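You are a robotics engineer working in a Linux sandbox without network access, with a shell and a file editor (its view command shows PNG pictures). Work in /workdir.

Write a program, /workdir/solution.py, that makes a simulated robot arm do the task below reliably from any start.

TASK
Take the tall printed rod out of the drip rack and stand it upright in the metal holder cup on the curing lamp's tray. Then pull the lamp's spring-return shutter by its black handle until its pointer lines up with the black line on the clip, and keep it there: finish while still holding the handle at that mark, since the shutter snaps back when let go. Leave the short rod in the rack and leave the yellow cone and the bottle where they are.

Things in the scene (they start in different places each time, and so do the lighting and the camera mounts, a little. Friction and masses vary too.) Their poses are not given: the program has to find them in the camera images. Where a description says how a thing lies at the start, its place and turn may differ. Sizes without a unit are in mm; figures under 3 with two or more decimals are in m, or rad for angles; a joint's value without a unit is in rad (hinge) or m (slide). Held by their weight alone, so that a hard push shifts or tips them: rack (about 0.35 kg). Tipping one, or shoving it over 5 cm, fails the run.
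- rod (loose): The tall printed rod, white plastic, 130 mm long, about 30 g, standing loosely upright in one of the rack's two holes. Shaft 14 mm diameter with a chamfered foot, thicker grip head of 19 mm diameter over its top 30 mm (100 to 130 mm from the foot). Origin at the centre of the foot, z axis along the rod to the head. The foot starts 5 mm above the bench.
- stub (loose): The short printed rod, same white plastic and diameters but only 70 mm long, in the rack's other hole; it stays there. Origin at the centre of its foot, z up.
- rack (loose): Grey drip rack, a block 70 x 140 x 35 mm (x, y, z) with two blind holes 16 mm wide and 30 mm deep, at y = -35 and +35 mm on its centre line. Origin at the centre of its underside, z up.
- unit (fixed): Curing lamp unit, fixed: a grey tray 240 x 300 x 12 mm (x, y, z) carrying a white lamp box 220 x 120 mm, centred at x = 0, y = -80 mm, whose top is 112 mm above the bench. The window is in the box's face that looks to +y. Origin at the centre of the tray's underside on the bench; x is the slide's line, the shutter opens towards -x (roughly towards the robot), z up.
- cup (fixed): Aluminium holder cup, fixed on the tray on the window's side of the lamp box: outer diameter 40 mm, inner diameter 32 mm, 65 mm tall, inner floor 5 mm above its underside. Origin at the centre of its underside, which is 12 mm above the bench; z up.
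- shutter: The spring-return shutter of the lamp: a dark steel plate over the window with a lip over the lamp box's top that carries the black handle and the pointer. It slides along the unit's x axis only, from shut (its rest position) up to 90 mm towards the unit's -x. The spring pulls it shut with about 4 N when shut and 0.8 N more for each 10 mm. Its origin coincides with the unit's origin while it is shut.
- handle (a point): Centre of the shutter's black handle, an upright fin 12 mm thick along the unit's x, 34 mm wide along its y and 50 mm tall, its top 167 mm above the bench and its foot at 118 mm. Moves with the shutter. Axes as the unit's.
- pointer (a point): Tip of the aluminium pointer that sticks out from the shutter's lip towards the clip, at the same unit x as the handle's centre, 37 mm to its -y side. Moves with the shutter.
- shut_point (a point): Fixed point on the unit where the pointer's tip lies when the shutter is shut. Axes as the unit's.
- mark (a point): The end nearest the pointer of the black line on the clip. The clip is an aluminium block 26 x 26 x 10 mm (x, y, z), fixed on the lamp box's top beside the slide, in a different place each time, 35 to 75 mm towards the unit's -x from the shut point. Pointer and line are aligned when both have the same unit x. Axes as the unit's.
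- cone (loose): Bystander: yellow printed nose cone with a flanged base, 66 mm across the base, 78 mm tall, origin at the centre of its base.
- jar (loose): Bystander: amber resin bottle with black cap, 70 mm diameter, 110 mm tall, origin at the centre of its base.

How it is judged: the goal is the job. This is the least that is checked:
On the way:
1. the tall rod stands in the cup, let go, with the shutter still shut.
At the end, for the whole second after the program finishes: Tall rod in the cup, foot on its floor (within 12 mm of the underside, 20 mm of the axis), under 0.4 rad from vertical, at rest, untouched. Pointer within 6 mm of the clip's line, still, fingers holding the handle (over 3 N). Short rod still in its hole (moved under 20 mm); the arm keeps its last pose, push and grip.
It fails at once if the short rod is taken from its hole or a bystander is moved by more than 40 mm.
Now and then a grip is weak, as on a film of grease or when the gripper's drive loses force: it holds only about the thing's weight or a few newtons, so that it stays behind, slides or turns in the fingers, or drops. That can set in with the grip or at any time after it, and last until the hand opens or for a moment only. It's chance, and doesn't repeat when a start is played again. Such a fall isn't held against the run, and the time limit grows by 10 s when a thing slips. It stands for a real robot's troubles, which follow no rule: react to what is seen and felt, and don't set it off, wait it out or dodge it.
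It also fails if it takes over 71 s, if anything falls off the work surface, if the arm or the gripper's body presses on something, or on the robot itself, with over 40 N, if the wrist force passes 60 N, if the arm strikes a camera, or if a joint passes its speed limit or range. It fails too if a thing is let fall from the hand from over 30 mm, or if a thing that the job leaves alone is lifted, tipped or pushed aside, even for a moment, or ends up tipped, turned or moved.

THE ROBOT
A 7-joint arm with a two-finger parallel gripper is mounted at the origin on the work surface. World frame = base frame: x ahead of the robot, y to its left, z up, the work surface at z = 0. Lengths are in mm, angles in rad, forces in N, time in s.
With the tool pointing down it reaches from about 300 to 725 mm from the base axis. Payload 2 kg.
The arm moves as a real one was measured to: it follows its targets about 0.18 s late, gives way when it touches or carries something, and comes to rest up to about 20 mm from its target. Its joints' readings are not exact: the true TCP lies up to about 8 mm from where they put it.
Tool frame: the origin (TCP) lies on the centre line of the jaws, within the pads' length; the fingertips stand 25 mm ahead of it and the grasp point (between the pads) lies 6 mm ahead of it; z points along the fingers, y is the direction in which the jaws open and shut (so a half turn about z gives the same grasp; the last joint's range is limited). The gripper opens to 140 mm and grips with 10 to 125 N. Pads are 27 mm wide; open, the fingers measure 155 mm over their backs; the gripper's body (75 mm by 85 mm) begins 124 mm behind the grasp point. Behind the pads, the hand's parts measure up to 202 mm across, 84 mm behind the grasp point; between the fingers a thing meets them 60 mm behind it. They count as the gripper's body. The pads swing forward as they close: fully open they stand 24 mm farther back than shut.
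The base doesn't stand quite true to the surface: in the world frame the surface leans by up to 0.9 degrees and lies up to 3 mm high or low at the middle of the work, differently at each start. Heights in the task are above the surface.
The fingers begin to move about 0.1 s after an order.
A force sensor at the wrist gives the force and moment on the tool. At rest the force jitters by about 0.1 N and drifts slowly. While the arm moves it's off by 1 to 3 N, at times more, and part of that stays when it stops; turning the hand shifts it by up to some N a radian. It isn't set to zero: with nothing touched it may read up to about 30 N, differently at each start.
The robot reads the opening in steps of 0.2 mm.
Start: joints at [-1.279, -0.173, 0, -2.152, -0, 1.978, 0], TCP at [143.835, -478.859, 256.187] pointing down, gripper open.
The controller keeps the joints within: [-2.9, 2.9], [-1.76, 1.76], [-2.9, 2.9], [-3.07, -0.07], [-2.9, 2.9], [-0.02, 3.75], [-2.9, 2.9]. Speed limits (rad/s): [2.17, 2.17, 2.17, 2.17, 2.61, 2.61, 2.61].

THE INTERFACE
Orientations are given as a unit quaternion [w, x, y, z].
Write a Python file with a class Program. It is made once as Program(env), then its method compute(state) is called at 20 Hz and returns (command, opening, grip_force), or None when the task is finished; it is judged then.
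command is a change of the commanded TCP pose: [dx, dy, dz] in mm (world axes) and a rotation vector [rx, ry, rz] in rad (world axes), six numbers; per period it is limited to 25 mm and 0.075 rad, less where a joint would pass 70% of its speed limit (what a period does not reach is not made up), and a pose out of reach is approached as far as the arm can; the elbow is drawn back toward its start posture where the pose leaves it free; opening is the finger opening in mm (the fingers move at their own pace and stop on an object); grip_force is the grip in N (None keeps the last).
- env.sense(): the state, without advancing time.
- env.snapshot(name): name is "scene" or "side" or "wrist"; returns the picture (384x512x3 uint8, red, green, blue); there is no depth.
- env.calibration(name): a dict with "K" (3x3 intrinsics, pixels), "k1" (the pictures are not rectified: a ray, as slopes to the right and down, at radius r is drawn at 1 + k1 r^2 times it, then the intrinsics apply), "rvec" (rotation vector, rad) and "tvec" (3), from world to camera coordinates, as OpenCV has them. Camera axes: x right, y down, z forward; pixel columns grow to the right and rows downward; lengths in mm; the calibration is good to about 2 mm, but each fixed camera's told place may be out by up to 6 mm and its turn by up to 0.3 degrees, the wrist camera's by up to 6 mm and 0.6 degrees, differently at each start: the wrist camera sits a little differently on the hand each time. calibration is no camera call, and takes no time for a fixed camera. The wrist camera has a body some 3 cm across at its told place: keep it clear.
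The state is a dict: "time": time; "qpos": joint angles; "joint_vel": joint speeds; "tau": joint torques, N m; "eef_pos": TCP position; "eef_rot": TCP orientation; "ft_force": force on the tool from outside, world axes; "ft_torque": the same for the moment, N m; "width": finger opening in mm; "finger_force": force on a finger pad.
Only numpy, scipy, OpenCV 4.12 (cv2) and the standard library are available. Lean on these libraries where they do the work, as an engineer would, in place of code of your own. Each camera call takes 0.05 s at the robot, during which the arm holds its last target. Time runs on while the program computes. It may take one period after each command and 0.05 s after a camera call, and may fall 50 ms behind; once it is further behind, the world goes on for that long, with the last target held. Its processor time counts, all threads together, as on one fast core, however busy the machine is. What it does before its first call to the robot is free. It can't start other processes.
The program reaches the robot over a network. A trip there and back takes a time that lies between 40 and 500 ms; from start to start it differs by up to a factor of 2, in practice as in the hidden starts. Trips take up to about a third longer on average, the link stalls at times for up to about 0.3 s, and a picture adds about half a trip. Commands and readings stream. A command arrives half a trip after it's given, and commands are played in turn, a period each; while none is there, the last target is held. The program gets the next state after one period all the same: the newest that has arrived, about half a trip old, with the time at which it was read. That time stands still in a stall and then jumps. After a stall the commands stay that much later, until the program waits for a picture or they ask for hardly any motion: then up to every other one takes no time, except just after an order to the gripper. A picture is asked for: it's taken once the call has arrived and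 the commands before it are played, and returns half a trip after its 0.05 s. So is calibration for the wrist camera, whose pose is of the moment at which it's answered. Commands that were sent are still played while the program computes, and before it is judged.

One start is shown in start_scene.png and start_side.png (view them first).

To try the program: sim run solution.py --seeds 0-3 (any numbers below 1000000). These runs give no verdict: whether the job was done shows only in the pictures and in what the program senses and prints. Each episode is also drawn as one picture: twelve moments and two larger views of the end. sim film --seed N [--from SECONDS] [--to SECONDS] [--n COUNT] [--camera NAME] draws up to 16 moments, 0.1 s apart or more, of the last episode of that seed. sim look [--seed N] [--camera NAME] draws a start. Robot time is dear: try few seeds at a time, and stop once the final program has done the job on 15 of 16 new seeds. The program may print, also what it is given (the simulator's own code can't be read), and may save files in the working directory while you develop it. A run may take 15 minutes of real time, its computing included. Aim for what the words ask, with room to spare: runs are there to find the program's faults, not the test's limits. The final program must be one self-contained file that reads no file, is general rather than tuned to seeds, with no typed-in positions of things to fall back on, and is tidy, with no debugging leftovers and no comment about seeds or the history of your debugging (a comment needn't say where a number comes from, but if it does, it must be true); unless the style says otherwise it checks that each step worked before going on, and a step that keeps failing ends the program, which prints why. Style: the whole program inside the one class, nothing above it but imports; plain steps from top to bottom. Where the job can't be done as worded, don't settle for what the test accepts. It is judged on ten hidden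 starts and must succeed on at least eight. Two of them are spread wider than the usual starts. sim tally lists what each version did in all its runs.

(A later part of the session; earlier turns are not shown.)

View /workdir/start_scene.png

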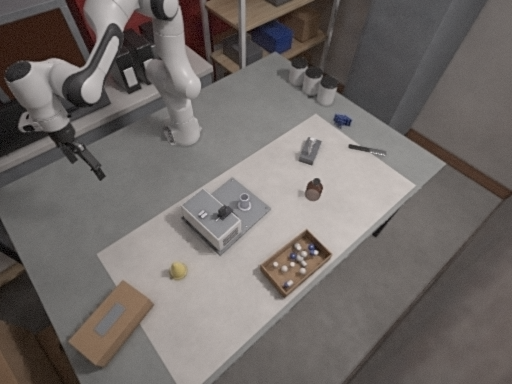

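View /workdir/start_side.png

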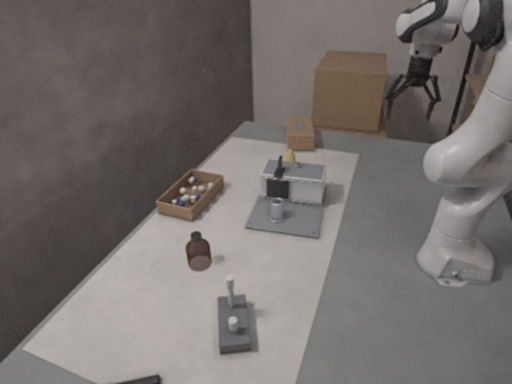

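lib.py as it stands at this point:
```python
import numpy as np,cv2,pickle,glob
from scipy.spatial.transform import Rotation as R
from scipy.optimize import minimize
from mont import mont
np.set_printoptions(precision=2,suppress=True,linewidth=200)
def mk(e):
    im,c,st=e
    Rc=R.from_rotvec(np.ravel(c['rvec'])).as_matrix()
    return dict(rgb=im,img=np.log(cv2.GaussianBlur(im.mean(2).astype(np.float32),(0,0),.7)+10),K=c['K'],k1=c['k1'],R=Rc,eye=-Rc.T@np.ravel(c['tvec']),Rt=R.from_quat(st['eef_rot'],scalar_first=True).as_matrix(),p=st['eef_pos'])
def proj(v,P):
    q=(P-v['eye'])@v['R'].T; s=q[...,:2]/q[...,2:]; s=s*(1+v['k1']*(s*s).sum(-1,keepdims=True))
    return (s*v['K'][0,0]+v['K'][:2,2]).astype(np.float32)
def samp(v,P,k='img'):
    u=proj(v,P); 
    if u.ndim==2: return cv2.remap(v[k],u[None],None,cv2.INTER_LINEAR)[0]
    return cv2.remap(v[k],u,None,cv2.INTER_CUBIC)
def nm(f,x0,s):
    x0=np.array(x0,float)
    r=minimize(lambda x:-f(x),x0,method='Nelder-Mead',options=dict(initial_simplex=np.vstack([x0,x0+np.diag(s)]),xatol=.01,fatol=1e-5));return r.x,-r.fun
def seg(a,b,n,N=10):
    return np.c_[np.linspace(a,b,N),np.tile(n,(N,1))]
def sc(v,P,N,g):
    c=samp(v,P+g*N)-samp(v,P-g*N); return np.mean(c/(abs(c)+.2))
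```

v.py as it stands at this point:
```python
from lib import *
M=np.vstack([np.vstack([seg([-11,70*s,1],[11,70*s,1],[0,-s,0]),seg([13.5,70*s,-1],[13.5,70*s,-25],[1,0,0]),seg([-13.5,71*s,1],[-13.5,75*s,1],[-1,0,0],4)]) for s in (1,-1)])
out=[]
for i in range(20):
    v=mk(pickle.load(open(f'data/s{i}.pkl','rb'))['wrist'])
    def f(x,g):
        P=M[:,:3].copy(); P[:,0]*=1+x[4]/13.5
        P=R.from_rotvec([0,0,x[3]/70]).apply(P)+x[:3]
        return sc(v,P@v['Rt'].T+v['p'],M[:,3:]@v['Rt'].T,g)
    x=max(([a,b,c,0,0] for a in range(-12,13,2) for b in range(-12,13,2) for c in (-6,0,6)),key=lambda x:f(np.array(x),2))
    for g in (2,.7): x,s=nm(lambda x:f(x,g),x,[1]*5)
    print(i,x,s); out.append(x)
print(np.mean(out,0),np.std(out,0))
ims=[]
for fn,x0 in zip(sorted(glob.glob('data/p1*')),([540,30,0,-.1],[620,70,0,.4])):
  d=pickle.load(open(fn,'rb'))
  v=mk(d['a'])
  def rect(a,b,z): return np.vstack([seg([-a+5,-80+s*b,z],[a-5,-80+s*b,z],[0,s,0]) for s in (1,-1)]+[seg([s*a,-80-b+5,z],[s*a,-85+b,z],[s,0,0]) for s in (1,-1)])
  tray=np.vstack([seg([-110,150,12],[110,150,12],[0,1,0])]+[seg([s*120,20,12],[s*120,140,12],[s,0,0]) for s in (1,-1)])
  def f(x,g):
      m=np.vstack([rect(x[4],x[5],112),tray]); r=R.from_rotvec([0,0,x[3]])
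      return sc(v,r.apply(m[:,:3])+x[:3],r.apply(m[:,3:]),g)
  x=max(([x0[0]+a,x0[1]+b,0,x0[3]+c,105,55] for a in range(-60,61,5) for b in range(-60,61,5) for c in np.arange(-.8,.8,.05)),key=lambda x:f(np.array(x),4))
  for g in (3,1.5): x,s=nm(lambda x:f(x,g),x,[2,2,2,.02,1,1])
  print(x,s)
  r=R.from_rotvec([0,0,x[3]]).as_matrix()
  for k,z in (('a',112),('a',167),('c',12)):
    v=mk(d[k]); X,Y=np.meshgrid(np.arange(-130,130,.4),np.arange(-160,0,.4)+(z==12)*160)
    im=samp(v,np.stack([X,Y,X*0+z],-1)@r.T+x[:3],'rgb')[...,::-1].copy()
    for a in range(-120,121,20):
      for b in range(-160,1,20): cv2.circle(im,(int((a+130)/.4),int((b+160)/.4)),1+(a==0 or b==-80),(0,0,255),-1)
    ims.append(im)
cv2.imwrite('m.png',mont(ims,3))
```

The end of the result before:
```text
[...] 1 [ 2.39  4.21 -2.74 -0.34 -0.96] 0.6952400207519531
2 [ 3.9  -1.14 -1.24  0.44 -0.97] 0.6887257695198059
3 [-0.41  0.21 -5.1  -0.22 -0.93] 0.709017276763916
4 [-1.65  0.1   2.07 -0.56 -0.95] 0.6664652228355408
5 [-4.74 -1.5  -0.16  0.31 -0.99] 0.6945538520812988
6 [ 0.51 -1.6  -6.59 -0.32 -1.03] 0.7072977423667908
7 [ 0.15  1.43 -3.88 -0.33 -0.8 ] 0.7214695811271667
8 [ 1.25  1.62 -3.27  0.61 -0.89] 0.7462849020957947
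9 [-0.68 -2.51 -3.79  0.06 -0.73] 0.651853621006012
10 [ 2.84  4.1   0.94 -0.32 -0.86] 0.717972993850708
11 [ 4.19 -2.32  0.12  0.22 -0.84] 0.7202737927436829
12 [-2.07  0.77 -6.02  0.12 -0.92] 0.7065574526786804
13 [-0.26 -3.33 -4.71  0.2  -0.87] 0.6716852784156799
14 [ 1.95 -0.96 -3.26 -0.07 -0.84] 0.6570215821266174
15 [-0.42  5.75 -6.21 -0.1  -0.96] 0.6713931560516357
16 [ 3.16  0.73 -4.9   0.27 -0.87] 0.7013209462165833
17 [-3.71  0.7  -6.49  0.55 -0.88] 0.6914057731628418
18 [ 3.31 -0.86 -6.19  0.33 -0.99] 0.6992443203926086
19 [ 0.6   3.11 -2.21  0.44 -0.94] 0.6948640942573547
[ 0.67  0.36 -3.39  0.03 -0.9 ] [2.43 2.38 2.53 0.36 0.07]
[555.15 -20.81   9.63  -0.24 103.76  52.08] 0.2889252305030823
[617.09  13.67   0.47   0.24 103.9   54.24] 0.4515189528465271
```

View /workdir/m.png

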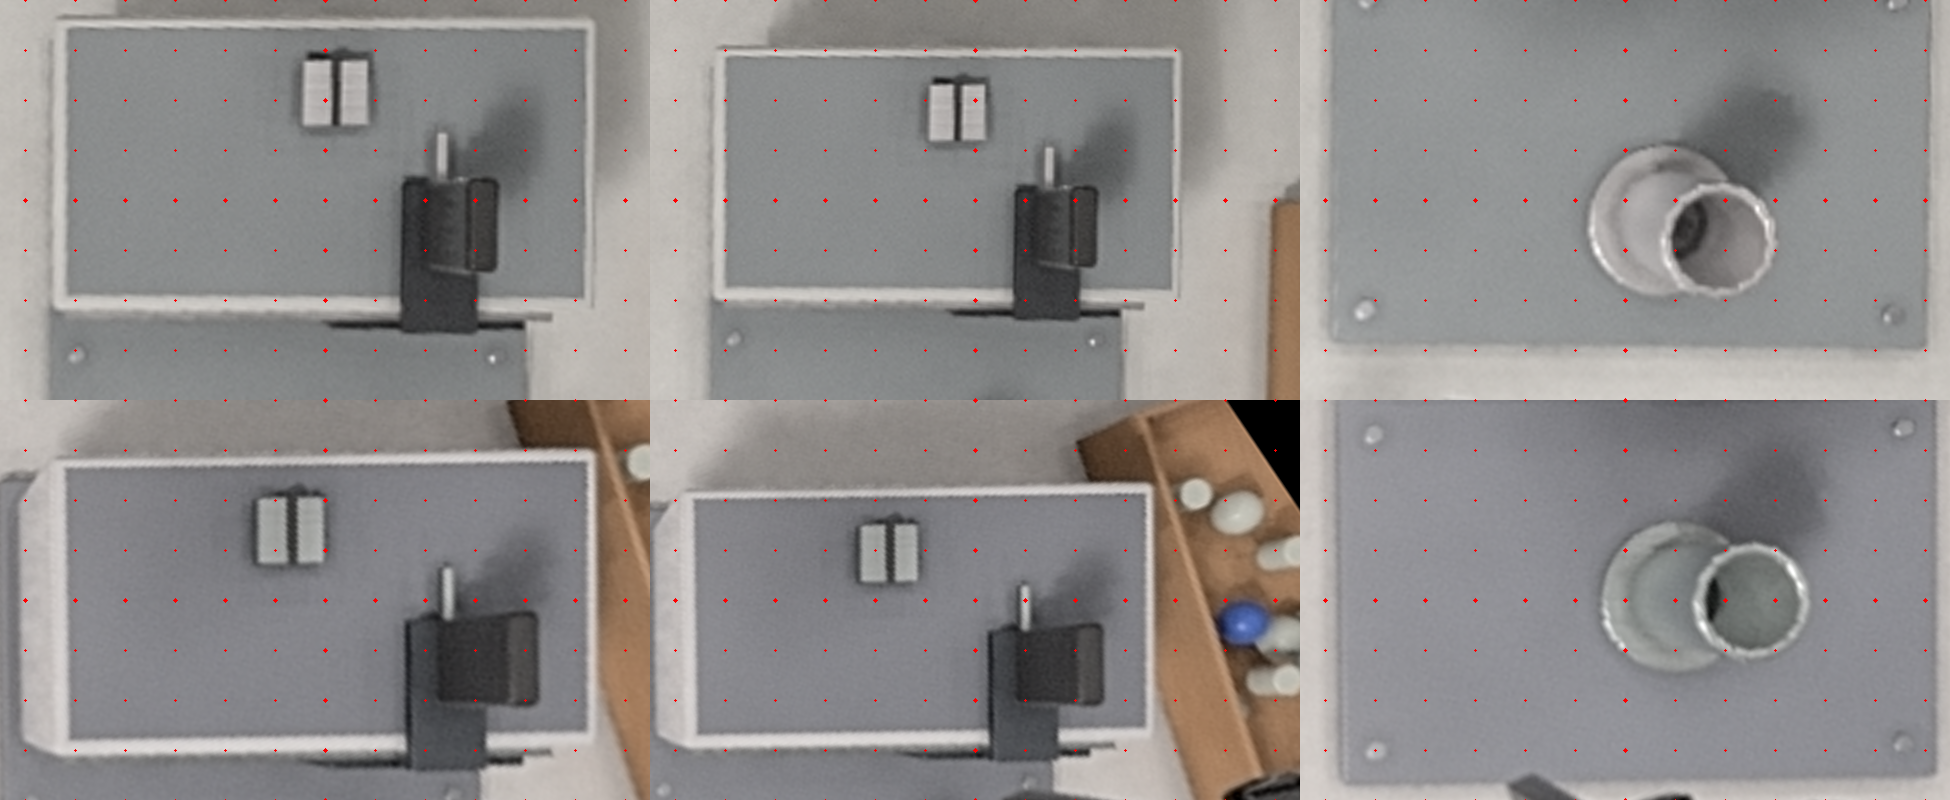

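```bash
cd /workdir; cat > solution.py <<'E'
from types import SimpleNamespace

import cv2
import numpy as np
from scipy.optimize import minimize
from scipy.spatial.transform import Rotation


class Program:
    """Stands the tall rod in the lamp's cup, then holds the shutter at the clip's line."""

    class Failed(Exception):
        """A step cannot be done; the message says why."""

    PERIOD = 0.05
    UP = np.array([0.0, 0.0, 1.0])
    HANDLE = np.array([45.0, -68.0, 167.0])
    GRIP_DEPTH = 17.0

    def __init__(self, env):
        self.env = env
        self.opening, self.grip_force = 140.0, 40.0
        self.steps = self.job()

    def compute(self, state):
        self.state = state
        try:
            return next(self.steps), self.opening, self.grip_force
        except StopIteration:
            return None
        except self.Failed as reason:
            print(f"Stopped at {state['time']:.1f} s: {reason}")
            return None

    def job(self):
        self.start_servo()
        self.calibrate_wrist_camera()
        self.survey()
        yield from self.inspect_unit()
        yield from self.inspect_rack()
        yield from self.take_rod_from_rack()
        yield from self.stand_rod_in_cup()
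        yield from self.grip_handle()
        yield from self.pull_to_mark()

    def calibrate_wrist_camera(self):
        asked = self.env.sense()["time"]
        self.mount = self.camera(self.env.calibration("wrist"))
        self.state = self.env.sense()
        self.lag = round((self.state["time"] - asked + 0.25) / self.PERIOD)
        self.mount.eye = self.hand().inv().apply(self.mount.eye - self.tcp())
        self.mount.axes = self.hand().inv().apply(self.mount.axes)
        view = self.look("wrist", masked=False)
        view.eye, view.axes = self.mount.eye, self.mount.axes
        tips = np.vstack([edge for s in (1, -1) for edge in (
            self.line([-10, 70 * s, -2], [11, 70 * s, -2], [0, -s, 0], 8),
            self.line([13.3, 70 * s, -4], [13.3, 70 * s, -28], [1, 0, 0], 6),
            self.line([-12, 71 * s, -2], [-12, 75 * s, -2], [-1, 0, 0], 4))])
        pose, score = self.locate([view], tips, np.zeros(4), (12, 12, 8, 0.02), 1)
        if score < 0.35:
            raise self.Failed("the fingertips are not seen in the wrist picture")
        back = Rotation.from_euler("z", -pose[3])
        self.mount.eye = back.apply(self.mount.eye - pose[:3])
        self.mount.axes = back.apply(self.mount.axes)

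    def survey(self):
        self.first_views = views = [self.look("scene"), self.look("side")]
        middle = np.array([500.0, 0, 0, 0])
        self.unit, score = self.locate(views, self.unit_edges(), middle, (280, 550, 0, 1.0), 6)
        if score < 0.15:
            raise self.Failed("the lamp unit is not seen")
        block = np.vstack([self.rectangle(35, 70, z, 4) for z in (0, 35)])
        self.rack, score = self.locate(views, block, middle, (300, 700, 0, np.pi / 2), 6)
        if score < 0.15:
            raise self.Failed("the rack is not seen")

    def inspect_unit(self):
        self.down = self.pointing_down(self.unit[3] + np.pi / 2)
        view = yield from self.look_from(self.place(self.unit, [10, 20, 490]), self.down)
        self.unit, score = self.locate([view], self.unit_edges(), self.unit, (30, 30, 20, 0.1), 2)
        self.down = self.pointing_down(self.unit[3] + np.pi / 2)
        self.cup, score = self.locate([view], self.cup_edges(), self.part(self.unit, [0, 70, 12]), (105, 65, 0, 0), 1.5)
        self.find_mark(view, self.unit)

    def inspect_rack(self):
        view = yield from self.look_from(self.place(self.rack, [0, 0, 420]), self.down)
        self.rack, score = self.locate([view], self.rectangle(35, 70, 35, 14), self.rack, (30, 30, 20, 0.2), 1.5)
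        scores = []
        for side in (35, -35):
            scores.append(sum(self.locate([view], self.circle(9.5, 0, -1), self.part(self.rack, top), (r, r, 0, 0), 1)[1]
                              for top, r in (([0, side, 135], 7), ([0, -side, 75], 3))))
        if scores[1] > scores[0]:
            self.rack[3] += np.pi
        self.rack_view = view

    def take_rod_from_rack(self):
        top = self.part(self.rack, [0, 35, 135])
        self.opening = 70
        yield from self.move(top[:3] + 45 * self.UP, self.down)
        yield from self.settle(2)
        view = self.look("wrist")
        top, score = self.locate([view], self.circle(9.5, 0, -1), top, (10, 10, 0, 0), 0.8)
        grip = top[:3] - self.GRIP_DEPTH * self.UP
        self.opening = 45
        yield from self.move(grip, speed=70)
        yield from self.settle(0.8)
        self.look("wrist")
        yield from self.close(19, 40)
        self.look("wrist")
        yield from self.move(grip + 40 * self.UP, speed=25)
        yield from self.move(grip + 120 * self.UP)
        yield from self.settle(5)
        self.look("wrist")

    def stand_rod_in_cup(self):
        hang = 130 - self.GRIP_DEPTH
        yield from self.move(self.place(self.cup, [0, 35, 110 + hang]), self.down)
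        yield from self.settle(5)
        view = self.look("wrist")
        self.cup, score = self.locate([view], self.cup_edges(), self.cup, (12, 12, 0, 0), 1)
        yield from self.move(self.place(self.cup, [0, 0, 95 + hang]), speed=60)
        yield from self.settle(1.5)
        self.look("wrist")
        yield from self.move(self.place(self.cup, [0, 0, 30 + hang]), speed=50)
        yield from self.touch_down(45)
        self.look("wrist")
        self.opening = 60
        yield from self.wait(0.6)
        yield from self.move(self.place(self.cup, [0, 0, 210]))
        yield from self.settle(5)
        self.look("wrist")

    def grip_handle(self):
        self.opening = 70
        top = self.part(self.unit, self.HANDLE)
        yield from self.move(top[:3] + 55 * self.UP, self.down)
        yield from self.settle(3)
        view = self.look("wrist")
        self.unit, score = self.locate([view], self.panel_edges(), self.unit, (12, 12, 10, 0.03), 1)
        yield from self.move(self.place(self.unit, self.HANDLE) - 8 * self.UP, speed=70)
        yield from self.settle(1.5)
        self.look("wrist")
        yield from self.close(12, 60)

    def pull_to_mark(self):
        slide = self.place(self.unit, [1, 0, 0]) - self.unit[:3]
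        self.gain = np.zeros((6, 6))
        self.gain[:3, :3] = np.outer(slide, slide)
        for _ in range(4):
            view = self.look("wrist")
            mark = self.find_mark(view, self.unit)
            x = (self.tcp() - self.unit[:3]) @ slide
            sides = np.vstack([self.line([2 * s, -35, 120], [2 * s, -24, 120], [s, 0, 0], 8, signed=False) for s in (1, -1)])
            pointer, score = self.locate([view], sides, self.part(self.unit, [x, self.HANDLE[1], 0]), (5, 0, 0, 0), 0.7)
            gap = (mark[:3] - pointer[:3]) @ slide
            print("gap", gap)
            if abs(gap) < 1.5:
                break
            yield from self.move(self.goal + slide * (gap + (self.tcp() - self.goal) @ slide), speed=35)
            yield from self.settle(0.7)
        self.gain[:] = 0
        yield from self.wait(1)
        self.look("wrist")

    def find_mark(self, view, unit):
        stripe = np.vstack([self.line([2 * s, -10, 122], [2 * s, 10, 122], [s, 0, 0], 10) for s in (1, -1)])
        mark, score = self.locate([view], stripe, self.part(unit, [self.HANDLE[0] - 55, -121, 0]), (30, 0, 0, 0), 1)
        return mark

    # ---- Motion

    def tcp(self):
        return np.array(self.state["eef_pos"])

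    def hand(self):
        return Rotation.from_quat(self.state["eef_rot"], scalar_first=True)

    @staticmethod
    def pointing_down(yaw):
        return Rotation.from_euler("xz", [np.pi, yaw])

    def start_servo(self):
        self.goal, self.turn = self.tcp(), self.hand()
        self.sent = (self.goal, self.turn)
        self.trail = [self.sent]
        self.trim = np.zeros(6)
        self.gain = np.eye(6)

    def tick(self):
        self.trail = self.trail[-self.lag:] + [(self.goal, self.turn)]
        due, due_turn = self.trail[0]
        error = np.r_[due - self.tcp(), (due_turn * self.hand().inv()).as_rotvec()]
        travel = np.linalg.norm(self.goal - due) + 300 * (self.turn * due_turn.inv()).magnitude()
        scale = np.repeat([1, 1 / 300], 3)
        self.trim += 0.11 / (1 + (travel / 20) ** 2) * self.gain @ np.clip(error, -8 * scale, 8 * scale)
        self.trim = np.clip(self.trim, -35 * scale, 35 * scale)
        target = (self.goal + self.trim[:3], Rotation.from_rotvec(self.trim[3:]) * self.turn)
        command = np.r_[target[0] - self.sent[0], (target[1] * self.sent[1].inv()).as_rotvec()]
        self.sent = target
        return command

    def wait(self, seconds):
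        for _ in range(round(seconds / self.PERIOD)):
            yield self.tick()

    def move(self, goal, turn=None, speed=220):
        start, start_turn = self.goal, self.turn
        swing = np.zeros(3) if turn is None else (turn * start_turn.inv()).as_rotvec()
        length = np.linalg.norm(goal - start)
        seconds = max(length / speed, np.sqrt(length / 180), np.linalg.norm(swing) / 0.9, 0.2)
        count = int(np.ceil(seconds / self.PERIOD))
        for share in (1 - np.cos(np.linspace(0, np.pi, count + 1)[1:])) / 2:
            self.goal = start + share * (goal - start)
            self.turn = Rotation.from_rotvec(share * swing) * start_turn
            yield self.tick()

    def settle(self, tolerance, patience=2.5):
        yield from self.wait(self.lag * self.PERIOD)
        calm = 0
        for _ in range(round(patience / self.PERIOD)):
            near = np.linalg.norm(self.gain[:3, :3] @ (self.goal - self.tcp()) * [1, 1, 0.5]) < tolerance
            calm = calm + 1 if near and np.abs(self.state["joint_vel"]).max() < 0.03 else 0
            if calm == 3:
                return
            yield self.tick()

    def close(self, thickness, force):
        self.grip_force = force
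        self.opening = min(self.opening, thickness + 16)
        yield from self.wait(0.15)
        while self.opening > thickness - 4:
            self.opening -= 2
            yield self.tick()
        self.opening = 0
        yield from self.wait(0.15 + self.lag * self.PERIOD)

    def touch_down(self, depth):
        self.gain[2, 2] = 0
        rest = self.state["ft_force"][2]
        for _ in range(int(depth)):
            if self.state["ft_force"][2] - rest > 3:
                break
            self.goal = self.goal - self.UP
            yield self.tick()
        self.goal = np.r_[self.goal[:2], self.tcp()[2]]
        yield from self.wait(self.lag * self.PERIOD)
        self.gain[2, 2] = 1

    # ---- Vision

    @staticmethod
    def camera(calibration):
        axes = Rotation.from_rotvec(np.ravel(calibration["rvec"])).as_matrix()
        return SimpleNamespace(K=np.array(calibration["K"]), k1=calibration["k1"], axes=axes,
                               eye=-axes.T @ np.ravel(calibration["tvec"]))

    def look(self, name, masked=True):
        picture = self.env.snapshot(name)
        self.state = self.env.sense()
        grey = cv2.cvtColor(picture, cv2.COLOR_RGB2GRAY).astype(np.float32)
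        shade = np.log(cv2.GaussianBlur(grey, (0, 0), 0.7) + 10)
        if name != "wrist":
            return SimpleNamespace(**vars(self.camera(self.env.calibration(name))), shade=shade)
        if masked:
            half = self.state["width"] / 2 - 2
            tip = 25 - 24 * (half / 70) ** 2
            (left, top), (right, _) = self.project(self.mount, np.array([[-16, half, tip], [-16, -half, tip]])).astype(int)
            shade[top:, :left] = shade[top:, right:] = shade[top + 90:] = np.nan
        return SimpleNamespace(K=self.mount.K, k1=self.mount.k1, axes=self.hand().apply(self.mount.axes),
                               eye=self.tcp() + self.hand().apply(self.mount.eye), shade=shade)

    def look_from(self, eye, turn):
        yield from self.move(eye - turn.apply(self.mount.eye), turn)
        yield from self.settle(10)
        return self.look("wrist")

    @staticmethod
    def project(view, points):
        rays = (points - view.eye) @ view.axes.T
        x, y = rays[..., 0] / rays[..., 2], rays[..., 1] / rays[..., 2]
        stretch = 1 + view.k1 * np.minimum(x * x + y * y, 2)
        return np.stack([view.K[0, 0] * x * stretch + view.K[0, 2],
                         view.K[1, 1] * y * stretch + view.K[1, 2]], -1).astype(np.float32)

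    def sample(self, view, points):
        return cv2.remap(view.shade, self.project(view, points), None, cv2.INTER_LINEAR, borderValue=np.nan)

    @staticmethod
    def place(pose, points):
        c, s = np.cos(pose[3]), np.sin(pose[3])
        return np.asarray(points) @ np.array([[c, s, 0], [-s, c, 0], [0, 0, 1]]) + pose[:3]

    def part(self, pose, point):
        return np.r_[self.place(pose, point), pose[3]]

    @staticmethod
    def line(start, end, brighter, count, signed=True):
        return np.c_[np.linspace(start, end, count), np.tile([*brighter, signed], (count, 1))]

    @staticmethod
    def circle(radius, z, brighter=0):
        angles = np.linspace(0, 2 * np.pi, 32, endpoint=False)
        out = np.c_[np.cos(angles), np.sin(angles), 0 * angles]
        return np.c_[radius * out + [0, 0, z], out * (brighter or 1), np.full(32, brighter != 0)]

    def rectangle(self, a, b, z, count, y=0):
        return np.vstack([edge for s in (1, -1) for edge in (
            self.line([-0.8 * a, y + s * b, z], [0.8 * a, y + s * b, z], [0, s, 0], count),
            self.line([s * a, y - 0.8 * b, z], [s * a, y + 0.8 * b, z], [s, 0, 0], count))])

    def panel_edges(self):
        return self.rectangle(104, 54, 112, 10, y=-80)

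    def unit_edges(self):
        return np.vstack([self.panel_edges(), self.line([-105, 150, 12], [105, 150, 12], [0, 1, 0], 10)]
                         + [self.line([120 * s, 20, 12], [120 * s, 140, 12], [s, 0, 0], 7) for s in (1, -1)])

    def cup_edges(self):
        return np.vstack([self.circle(20, 65), self.circle(16, 65), self.circle(29, 3)])

    def locate(self, views, edges, guess, reach, step):
        reach = np.array(reach, float)
        radius = np.linalg.norm(edges[:, :2], axis=1).max()
        steps = step * np.array([1, 1, 2, 1.5 / radius])
        signed, free = edges[:, 6] > 0, reach > 0
        offset = self.sweep(views, edges, guess, reach, steps)

        def mismatch(values, gap):
            offset[free] = values * steps[free]
            pairs = np.stack([edges[:, :3] + s * gap * edges[:, 3:6] for s in (1, -1)])
            points = self.place(guess, self.place(offset, pairs))
            total = 0
            for view in views:
                contrast = cv2.patchNaNs(np.subtract(*self.sample(view, points)), 0)
                total += np.mean(np.where(signed, contrast, abs(contrast)) / (abs(contrast) + 0.2))
            return -total / len(views)

        values = offset[free] / steps[free]
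        limits = reach[free] / steps[free]
        for gap in (1.2 * step, 0.7 * step):
            simplex = np.vstack([values, values - 0.7 * np.diag(np.where(values > 0, 1, -1))])
            best = minimize(mismatch, values, (gap,), "Nelder-Mead", bounds=list(zip(-limits, limits)),
                            options=dict(initial_simplex=simplex, xatol=0.05, fatol=1e-3, maxfev=160))
            values = best.x
        offset[free] = values * steps[free]
        return np.r_[self.place(guess, offset[:3]), guess[3] + offset[3]], -best.fun

    def sweep(self, views, edges, guess, reach, steps):
        step = steps[0]
        nx, ny, _, turns = (reach / steps).astype(int)
        pairs = np.stack([edges[:, :3] + s * step * edges[:, 3:6] for s in (1, -1)], 1)
        pad = int(np.linalg.norm(pairs[..., :2], axis=2).max() / step) + 1
        x, y = np.mgrid[-nx - pad:nx + pad + 1, -ny - pad:ny + pad + 1] * step
        flat = self.place(guess, np.stack([x, y, 0 * x], -1))
        planes = {z: [self.sample(view, flat + z * self.UP) for view in views] for z in set(edges[:, 2])}
        best, offset = -np.inf, None
        for yaw in np.arange(-turns, turns + 1) * steps[3]:
            cells = np.rint(self.place([0, 0, 0, yaw], pairs)[..., :2] / step).astype(int) + pad
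            votes = np.zeros((2 * nx + 1, 2 * ny + 1), np.float32)
            for pair, edge in zip(cells.tolist(), edges):
                bright, dark = (np.s_[i:i + 2 * nx + 1, j:j + 2 * ny + 1] for i, j in pair)
                for plane in planes[edge[2]]:
                    contrast = cv2.patchNaNs(plane[bright] - plane[dark], 0)
                    size = abs(contrast)
                    votes += (contrast if edge[6] else size) / (size + 0.15)
            if votes.max() > best:
                i, j = np.unravel_index(votes.argmax(), votes.shape)
                best, offset = votes.max(), np.array([(i - nx) * step, (j - ny) * step, 0, yaw])
        return offset
E
cat > off.py <<'E'
from lib import *
import time
from solution import Program
class Env:
    def __init__(s,d): s.d=d
    def snapshot(s,n): return s.d[n][0]
    def calibration(s,n): return s.d[n][1]
    def sense(s): return s.d['wrist'][2]
class P(Program):
    def locate(s,views,e,*a,**k):
        t=time.process_time(); r=super().locate(views,e,*a,**k); print('  ',r[0],'%.2f %.2fs'%(r[1],time.process_time()-t),end=''); s.fits.append((views,s.place(r[0],e[:,:3]))); return r
ims=[]
cv2.setNumThreads(1)
for i in range(20):
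    d=pickle.load(open(f'data/s{i}.pkl','rb')); p=P(Env(d)); p.fits=[]; p.state=d['wrist'][2]
    print(i,end=''); p.calibrate_wrist_camera(); p.survey(); print()
    im=d['side'][0][...,::-1].copy()
    for v,pts in p.fits[1:]:
        for u in p.project(v[1],pts): cv2.circle(im,tuple(np.rint(u).astype(int).tolist()),1,(0,0,255),-1)
    ims.append(im[90:,60:420])
cv2.imwrite('m.png',mont(ims,5))
E
OMP_NUM_THREADS=1 python3 off.py
```

View /workdir/m.png

```text
0   [ 2.31 -1.24 -1.22 -0.01] 0.71 0.02s   [544.31 -20.36   0.    -0.26] 0.28 0.10s   [ 619.   -131.55    0.     -0.36] 0.25 0.05s
1   [ 1.76  4.2  -0.02 -0.  ] 0.70 0.01s   [610.73  23.02   0.     0.21] 0.31 0.10s   [ 693.4  -691.75    0.      0.21] 0.23 0.05s
2   [ 3.2  -1.16  1.64  0.01] 0.70 0.01s   [ 596.32 -151.98    0.     -0.21] 0.33 0.10s   [ 675.41 -261.48    0.      0.26] 0.28 0.05s
3   [-1.    0.15 -2.16 -0.  ] 0.71 0.01s   [518.33 -65.49   0.     0.05] 0.39 0.10s   [506.12 335.3    0.     0.65] 0.30 0.05s
4   [-2.25  0.06  5.12 -0.01] 0.67 0.02s   [ 557.5  -170.88    0.     -0.23] 0.29 0.10s   [536.72 241.62   0.    -0.32] 0.29 0.05s
5   [-5.4  -1.53  2.84  0.  ] 0.70 0.02s   [491.36  -2.8    0.    -0.11] 0.40 0.11s   [426.23 354.62   0.     0.39] 0.36 0.05s
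6   [-0.26 -1.61 -3.64 -0.  ] 0.71 0.01s   [ 635.85 -124.59    0.     -0.06] 0.36 0.10s   [530.11 219.25   0.    -0.31] 0.29 0.05s
7   [-0.5   1.46 -0.83 -0.01] 0.73 0.01s   [ 629.14 -147.84    0.     -0.14] 0.33 0.09s   [441.56 375.74   0.    -0.02] 0.27 0.05s
8   [ 0.61  1.61 -0.28  0.01] 0.75 0.01s   [523.56 -42.61   0.     0.16] 0.29 0.10s   [ 691.65 -698.33    0.      0.24] 0.26 0.05s
9   [-1.44 -2.55 -0.74  0.  ] 0.65 0.01s   [515.52 -88.61   0.     0.12] 0.35 0.10s   [665.99 171.95   0.     0.56] 0.33 0.05s
10   [ 2.2   4.08  3.82 -0.01] 0.72 0.02s   [ 584.   -134.52    0.     -0.13] 0.28 0.11s   [687.36 196.43   0.     0.52] 0.27 0.05s
11   [ 3.53 -2.31  3.06  0.  ] 0.72 0.02s   [ 584.19 -138.07    0.     -0.25] 0.35 0.10s   [451.13 261.81   0.     0.6 ] 0.32 0.05s
12   [-2.67  0.75 -3.19  0.  ] 0.71 0.02s   [774.97   7.94   0.    -0.09] 0.20 0.10s   [698.19 -46.58   0.     0.79] 0.26 0.05s
13   [-0.89 -3.35 -1.68  0.  ] 0.68 0.02s   [498.56 -29.07   0.    -0.09] 0.28 0.10s   [692.36 205.13   0.     0.52] 0.32 0.05s
14   [ 1.35 -0.96 -0.23  0.  ] 0.67 0.02s   [631.5  -57.85   0.     0.18] 0.31 0.10s   [407.66 235.92   0.     0.22] 0.27 0.05s
15   [-1.16  5.7  -3.32 -0.  ] 0.68 0.02s   [608.91 -99.43   0.    -0.26] 0.27 0.11s   [ 647.62 -143.26    0.      0.82] 0.29 0.05s
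16   [ 2.56  0.75 -1.97  0.  ] 0.71 0.02s   [ 609.14 -216.25    0.     -0.1 ] 0.34 0.10s   [ 668.71 -689.77    0.      0.19] 0.23 0.05s
17   [-4.33  0.72 -3.55  0.01] 0.70 0.02s   [ 478.   -178.54    0.     -0.07] 0.31 0.10s   [450.47 229.54   0.    -0.28] 0.32 0.05s
18   [ 2.61 -0.86 -3.27  0.  ] 0.70 0.02s   [611.38 -19.75   0.    -0.25] 0.37 0.10s   [ 688.17 -123.19    0.     -0.28] 0.24 0.05s
19   [-0.    3.04  0.79  0.01] 0.70 0.02s   [ 557.42 -151.91    0.     -0.25] 0.23 0.10s   [ 634.11 -224.63    0.     -0.17] 0.26 0.05s
```

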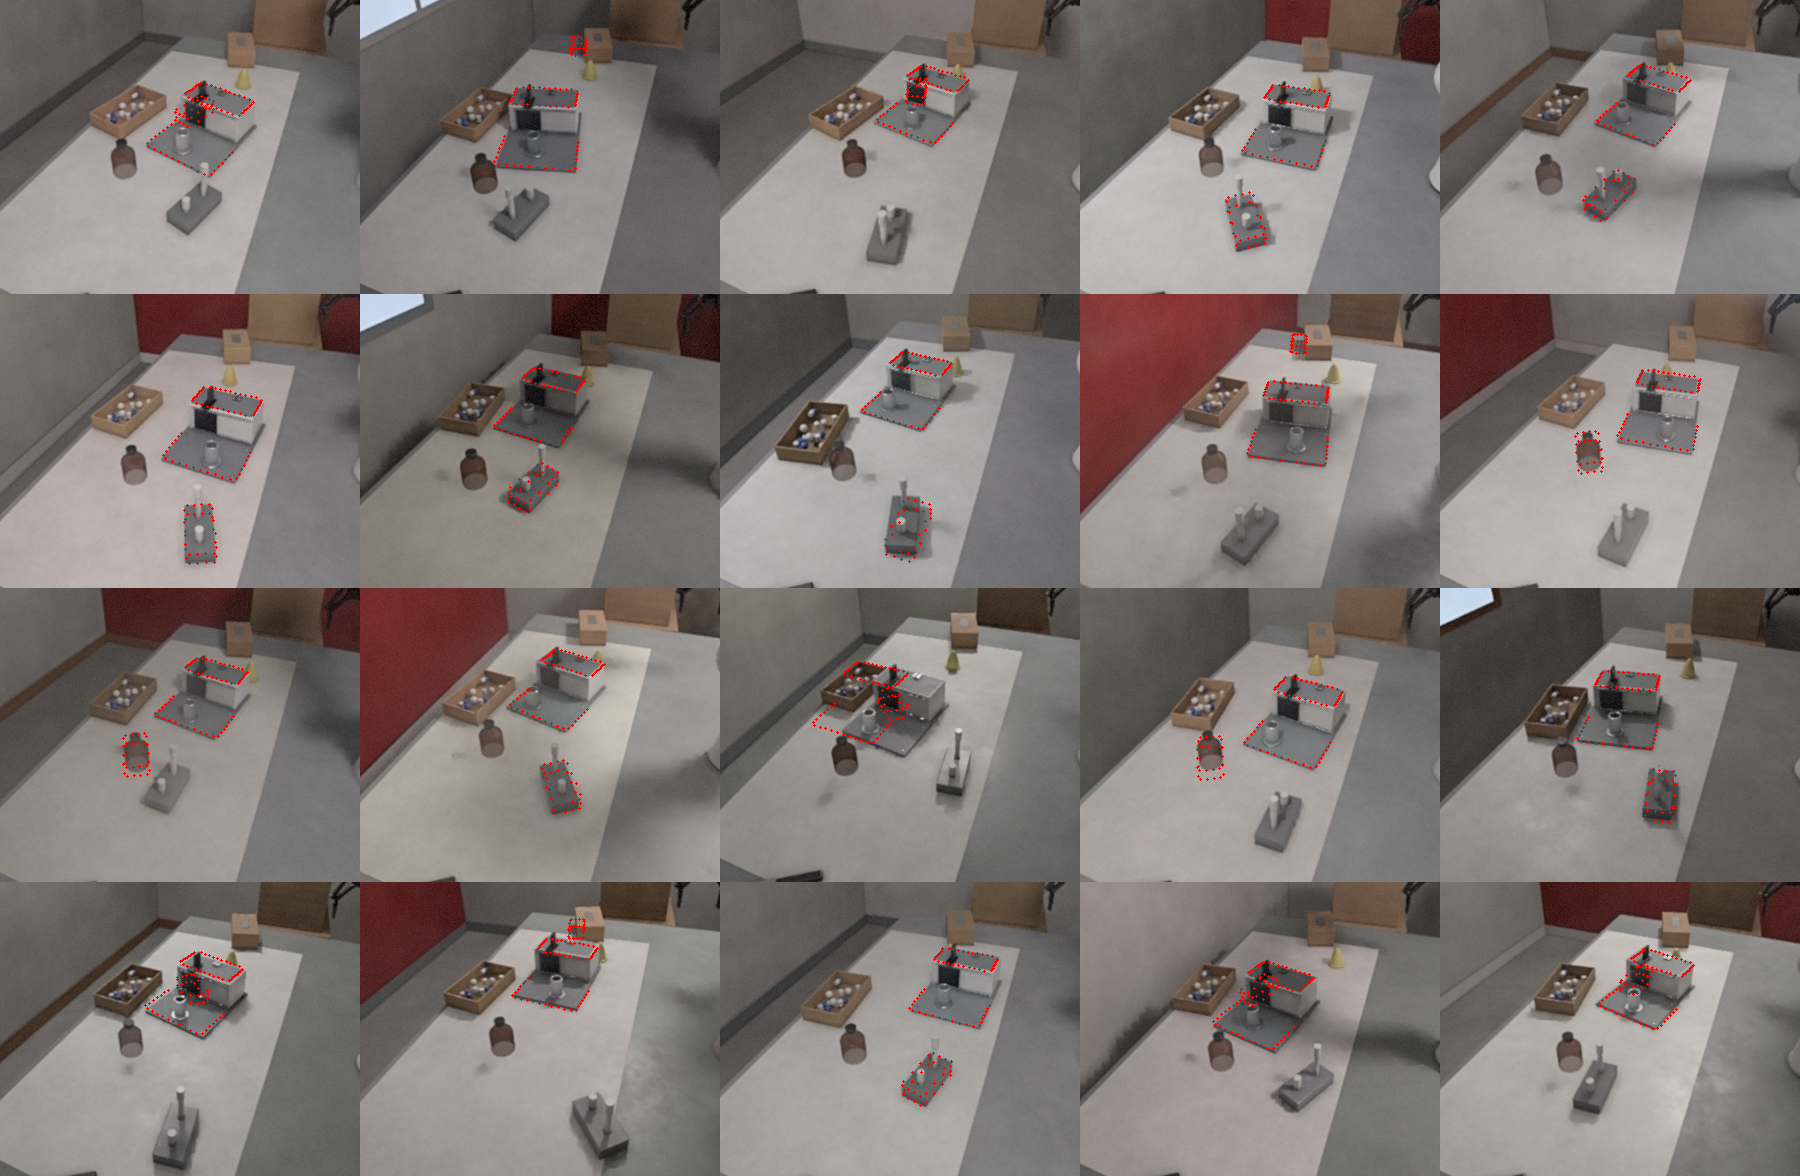

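```bash
cd /workdir; python3 - <<'E'
s=open('solution.py').read()
def rep(a,b):
    global s
    assert a in s,a
    s=s.replace(a,b)
rep('''        middle = np.array([500.0, 0, 0, 0])
        self.unit, score = self.locate(views, self.unit_edges(), middle, (280, 550, 0, 1.0), 6)
''','''        middle = np.array([500.0, 0, 0, 0])
        self.unit, score = self.locate(views, self.unit_edges(), middle, (280, 550, 0, 1.0), 4, gap=8)
''')
rep('''        block = np.vstack([self.rectangle(35, 70, z, 4) for z in (0, 35)])
        self.rack, score = self.locate(views, block, middle, (300, 700, 0, np.pi / 2), 6)
''','''        for view in views:
            self.blank(view, self.unit, (-120, -150, 0), (120, 150, 12))
            self.blank(view, self.unit, (-110, -140, 0), (110, -10, 167))
        self.rack, score = self.locate(views, self.rack_edges(5), middle, (280, 700, 0, np.pi / 2), 5, gap=10)
''')
rep("self.rectangle(35, 70, 35, 14)","self.rack_edges(12)")
rep('''        if name != "wrist":
''','''        if name != "wrist":
            shade[cv2.cvtColor(cv2.blur(picture, (3, 3)), cv2.COLOR_RGB2HSV)[..., 1] > 75] = np.nan
''')
rep('''np.tile([*brighter, signed], (count, 1))]''','''np.tile([*brighter, signed, 0], (count, 1))]''')
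rep("np.full(32, brighter != 0)]","np.full(32, brighter != 0), 0 * angles]")
rep('''    def cup_edges(self):''','''    def rack_edges(self, count):
        foot, top = self.rectangle(35, 70, 0, count), self.rectangle(35, 70, 35, count)
        foot[:, 7], top[:, 7] = 1, -1
        return np.vstack([foot, top])

    def blank(self, view, pose, low, high):
        corners = np.stack(np.meshgrid(*zip(low, high)), -1).reshape(-1, 3)
        hull = cv2.convexHull(self.project(view, self.place(pose, corners)).astype(np.int32))
        cv2.fillConvexPoly(view.shade, hull, np.nan)

    def cup_edges(self):''')
rep("def locate(self, views, edges, guess, reach, step):","def locate(self, views, edges, guess, reach, step, gap=None):\n        gap = gap or step")
rep("self.sweep(views, edges, guess, reach, steps)","self.sweep(views, edges, guess, reach, steps, gap)")
rep("def sweep(self, views, edges, guess, reach, steps):","def sweep(self, views, edges, guess, reach, steps, gap):")
rep("s * step * edges","s * gap * edges")
rep("for gap in (1.2 * step, 0.7 * step):","for gap in (gap, 0.7 * gap):")
rep('''                total += np.mean(np.where(signed, contrast, abs(contrast)) / (abs(contrast) + 0.2))
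''','''                shown = edges[:, 7] * np.sum((view.eye - points[0]) * (points[0] - points[1]), 1) >= 0
                total += np.mean((np.where(signed, contrast, abs(contrast)) / (abs(contrast) + 0.15))[shown])
''')
rep('''            for pair, edge in zip(cells.tolist(), edges):
''','''            normals = self.place([0, 0, 0, guess[3] + yaw], edges[:, 3:6]).tolist()
            for pair, normal, edge in zip(cells.tolist(), normals, edges):
''')
rep('''                for plane in planes[edge[2]]:
                    contrast = cv2.patchNaNs(plane[bright] - plane[dark], 0)
''','''                for plane, (ex, ey) in zip(planes[edge[2]], to_eyes):
                    contrast = cv2.patchNaNs(plane[bright] - plane[dark], 0)
                    if edge[7]:
                        contrast *= (ex * normal[0] + ey * normal[1] > float(edge[:3] @ edge[3:6])) == (edge[7] > 0)
''')
rep('''        best, offset = -np.inf, None
''','''        to_eyes = [[np.float32(view.eye[k] - flat[pad:-pad, pad:-pad, k]) for k in (0, 1)] for view in views]
        best, offset = -np.inf, None
''')
open('solution.py','w').write(s)
s=open('off.py').read()
rep("p.survey(); print()","""p.survey()
    vs=p.first_views; keep=list(p.fits); mid=np.array([500.,0,0,0])
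    for v in vs: p.blank(v,p.rack,(-45,-80,0),(45,80,40))
    print(' | 2nd',end=''); p.locate(vs,p.unit_edges(),mid,(280,550,0,1),4,gap=8); p.locate(vs,p.rack_edges(5),mid,(280,700,0,1.57),5,gap=10); p.fits=keep; print()""")
open('off.py','w').write(s)
E
OMP_NUM_THREADS=1 python3 off.py | cut -c1-3,40-
```

View /workdir/m.png

```text
0  s   [544.1  -20.84   0.    -0.26] 0.36 0.31s   [465.24 276.47   0.    -0.39] 0.61 0.17s | 2nd   [680.26  94.54   0.     0.59] 0.13 0.36s   [716.79 188.12   0.     0.46] 0.42 0.16s
1  s   [609.56  30.06   0.     0.23] 0.40 0.34s   [547.52 339.33   0.    -0.24] 0.67 0.17s | 2nd   [ 220.9  -130.17    0.      0.26] 0.14 0.35s   [698.53 242.97   0.     0.44] 0.39 0.17s
2  s   [ 596.28 -152.      0.     -0.21] 0.40 0.36s   [496.14 389.69   0.     0.14] 0.63 0.17s | 2nd   [766.24 259.8    0.     0.25] 0.12 0.36s   [690.14 194.48   0.     0.35] 0.29 0.17s
3  s   [518.43 -65.75   0.     0.05] 0.48 0.35s   [502.68 336.1    0.     0.68] 0.62 0.17s | 2nd   [761.91 224.44   0.     0.18] 0.16 0.34s   [688.44 174.51   0.     0.58] 0.42 0.16s
4  s   [ 557.97 -171.19    0.     -0.23] 0.37 0.33s   [533.33 245.16   0.    -0.25] 0.64 0.17s | 2nd   [255.82  68.57   0.    -0.42] 0.12 0.34s   [704.73 258.11   0.     0.68] 0.39 0.17s
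5  s   [491.34  -2.59   0.    -0.11] 0.48 0.34s   [425.38 354.31   0.     0.36] 0.69 0.16s | 2nd   [773.99 205.57   0.     0.47] 0.11 0.35s   [680.77 196.58   0.     0.49] 0.46 0.16s
6  s   [ 635.48 -124.76    0.     -0.06] 0.45 0.33s   [528.47 223.46   0.    -0.32] 0.65 0.16s | 2nd   [780.   301.7    0.     0.21] 0.17 0.35s   [241.35 -15.42   0.    -1.24] 0.30 0.17s
7  s   [ 630.31 -145.94    0.     -0.12] 0.40 0.32s   [452.18 373.45   0.     0.17] 0.57 0.16s | 2nd   [780.   239.33   0.     0.33] 0.18 0.35s   [780.   211.26   0.    -0.54] 0.28 0.17s
8  s   [531.42 -45.27   0.     0.09] 0.40 0.34s   [502.98 376.84   0.    -0.25] 0.55 0.17s | 2nd   [770.89 180.36   0.     0.17] 0.13 0.35s   [688.61 193.68   0.     0.38] 0.39 0.17s
9  s   [515.37 -88.58   0.     0.12] 0.44 0.33s   [459.04 392.61   0.    -0.08] 0.64 0.16s | 2nd   [628.57  67.62   0.     0.56] 0.14 0.35s   [666.74 169.28   0.     0.57] 0.50 0.18s
10 2s   [ 583.68 -132.89    0.     -0.13] 0.37 0.35s   [550.57 277.48   0.    -0.05] 0.58 0.17s | 2nd   [ 257.9  -172.33    0.     -0.44] 0.11 0.37s   [694.4  194.48   0.     0.65] 0.41 0.17s
11 2s   [ 584.77 -138.04    0.     -0.25] 0.43 0.37s   [453.53 261.03   0.     0.61] 0.64 0.17s | 2nd   [220.   131.01   0.     0.21] 0.13 0.38s   [688.16 180.67   0.     0.62] 0.31 0.17s
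12 2s   [648.43   3.85   0.    -0.15] 0.27 0.37s   [417.62 197.21   0.     0.35] 0.42 0.17s | 2nd   [712.08 136.58   0.     0.76] 0.14 0.38s   [ 585.38 -579.79    0.      1.43] 0.38 0.17s
13 2s   [499.63 -28.55   0.    -0.1 ] 0.36 0.37s   [424.03 341.95   0.    -0.06] 0.69 0.17s | 2nd   [779.99 250.71   0.     0.06] 0.17 0.38s   [702.63 182.08   0.     0.47] 0.46 0.17s
14 2s   [630.83 -58.23   0.     0.18] 0.39 0.36s   [407.49 234.07   0.     0.26] 0.65 0.17s | 2nd   [757.31 273.15   0.     0.28] 0.18 0.37s   [691.81 226.43   0.     0.66] 0.40 0.18s
15 2s   [607.59 -99.15   0.    -0.27] 0.34 0.36s   [455.3  424.76   0.     0.09] 0.61 0.18s | 2nd   [780.   248.48   0.     0.23] 0.14 0.38s   [705.36 202.68   0.     0.6 ] 0.42 0.18s
16 1s   [ 608.19 -216.91    0.     -0.11] 0.41 0.37s   [341.99 352.37   0.     0.71] 0.56 0.17s | 2nd   [760.18 192.93   0.    -0.13] 0.13 0.38s   [667.74 158.86   0.     0.52] 0.34 0.17s
17 2s   [ 477.94 -178.63    0.     -0.07] 0.41 0.35s   [449.19 231.2    0.    -0.24] 0.67 0.17s | 2nd   [764.2  261.33   0.     0.11] 0.14 0.36s   [683.22 203.41   0.     0.59] 0.45 0.17s
18 2s   [611.35 -18.73   0.    -0.25] 0.47 0.34s   [399.49 252.76   0.    -0.51] 0.60 0.17s | 2nd   [248.69 -11.74   0.     0.65] 0.13 0.35s   [239.96   6.19   0.     1.41] 0.33 0.16s
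19  [ 557.56 -150.71    0.     -0.24] 0.30 0.31s   [540.79 298.86   0.     0.14] 0.57 0.15s | 2nd   [558.81 222.63   0.     0.65] 0.13 0.35s   [658.27 236.78   0.     0.61] 0.39 0.17s
```

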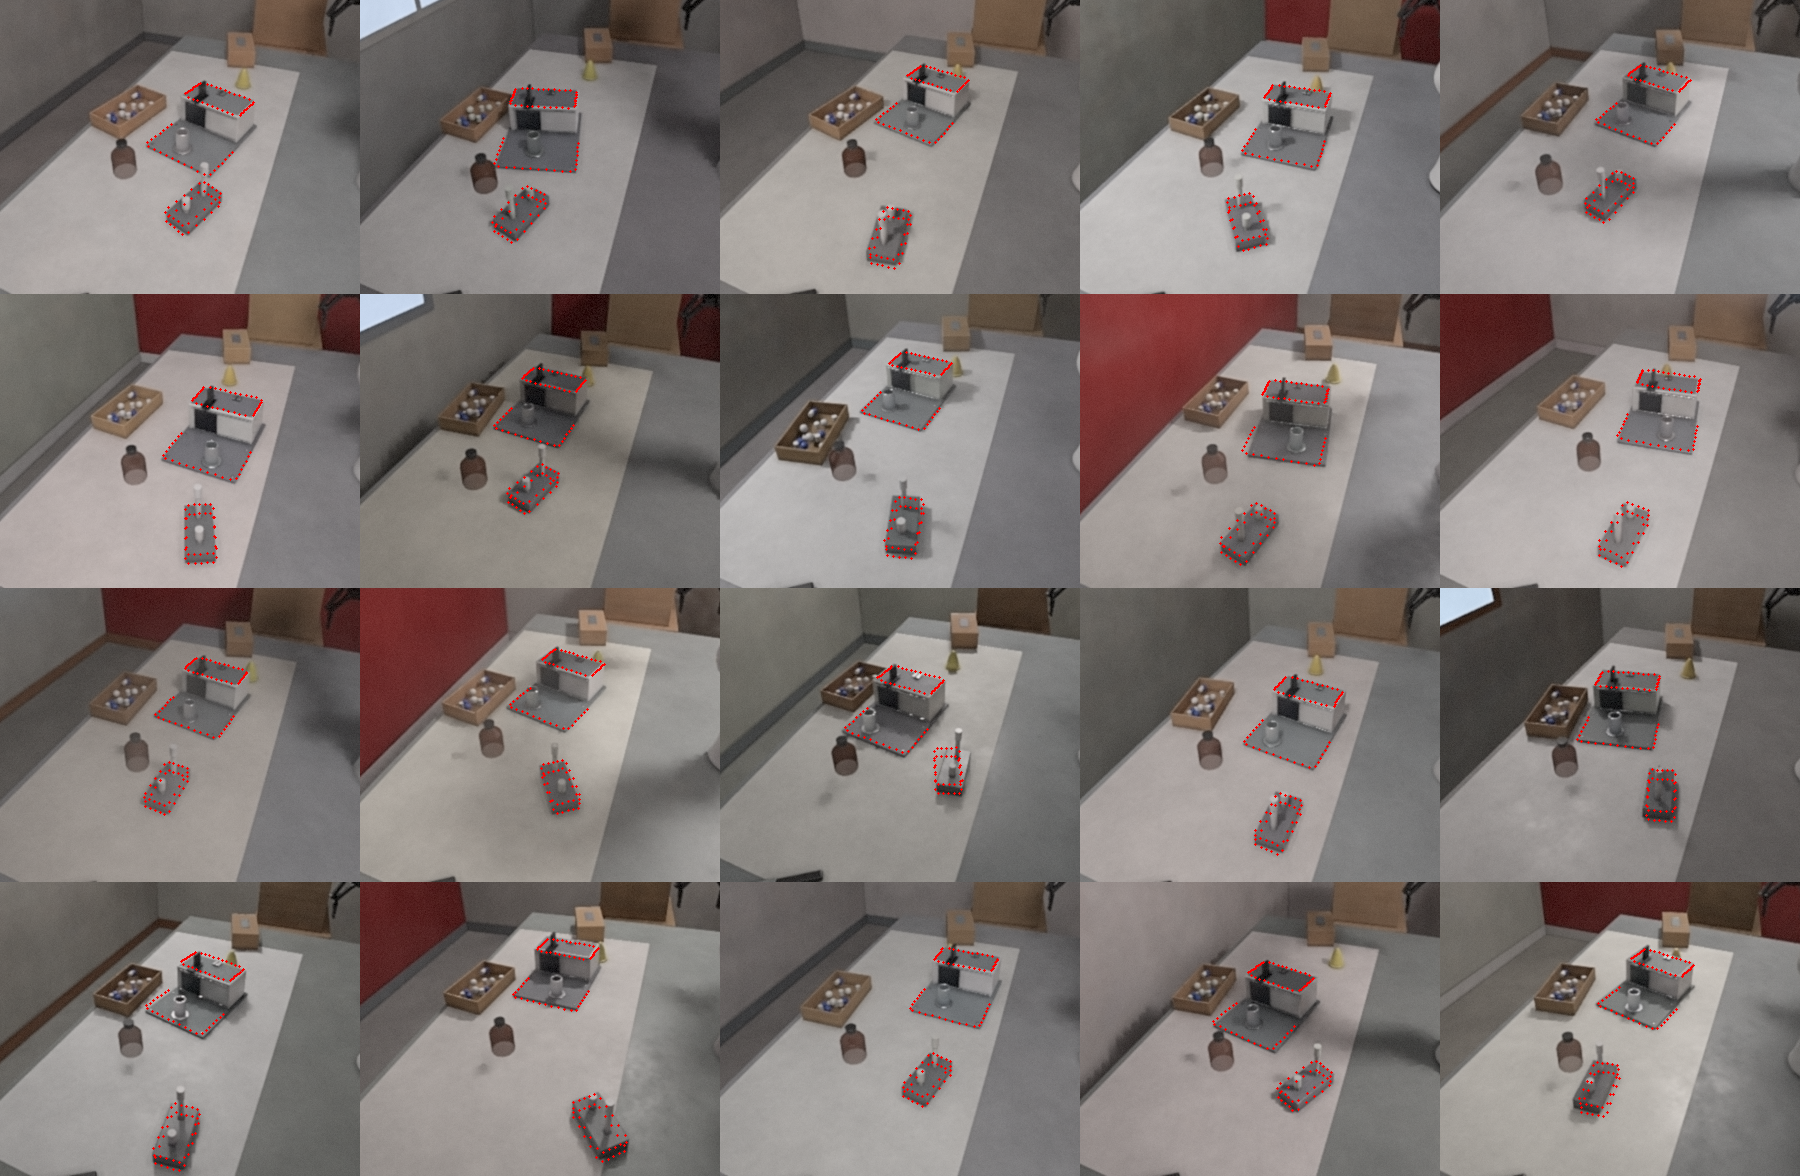

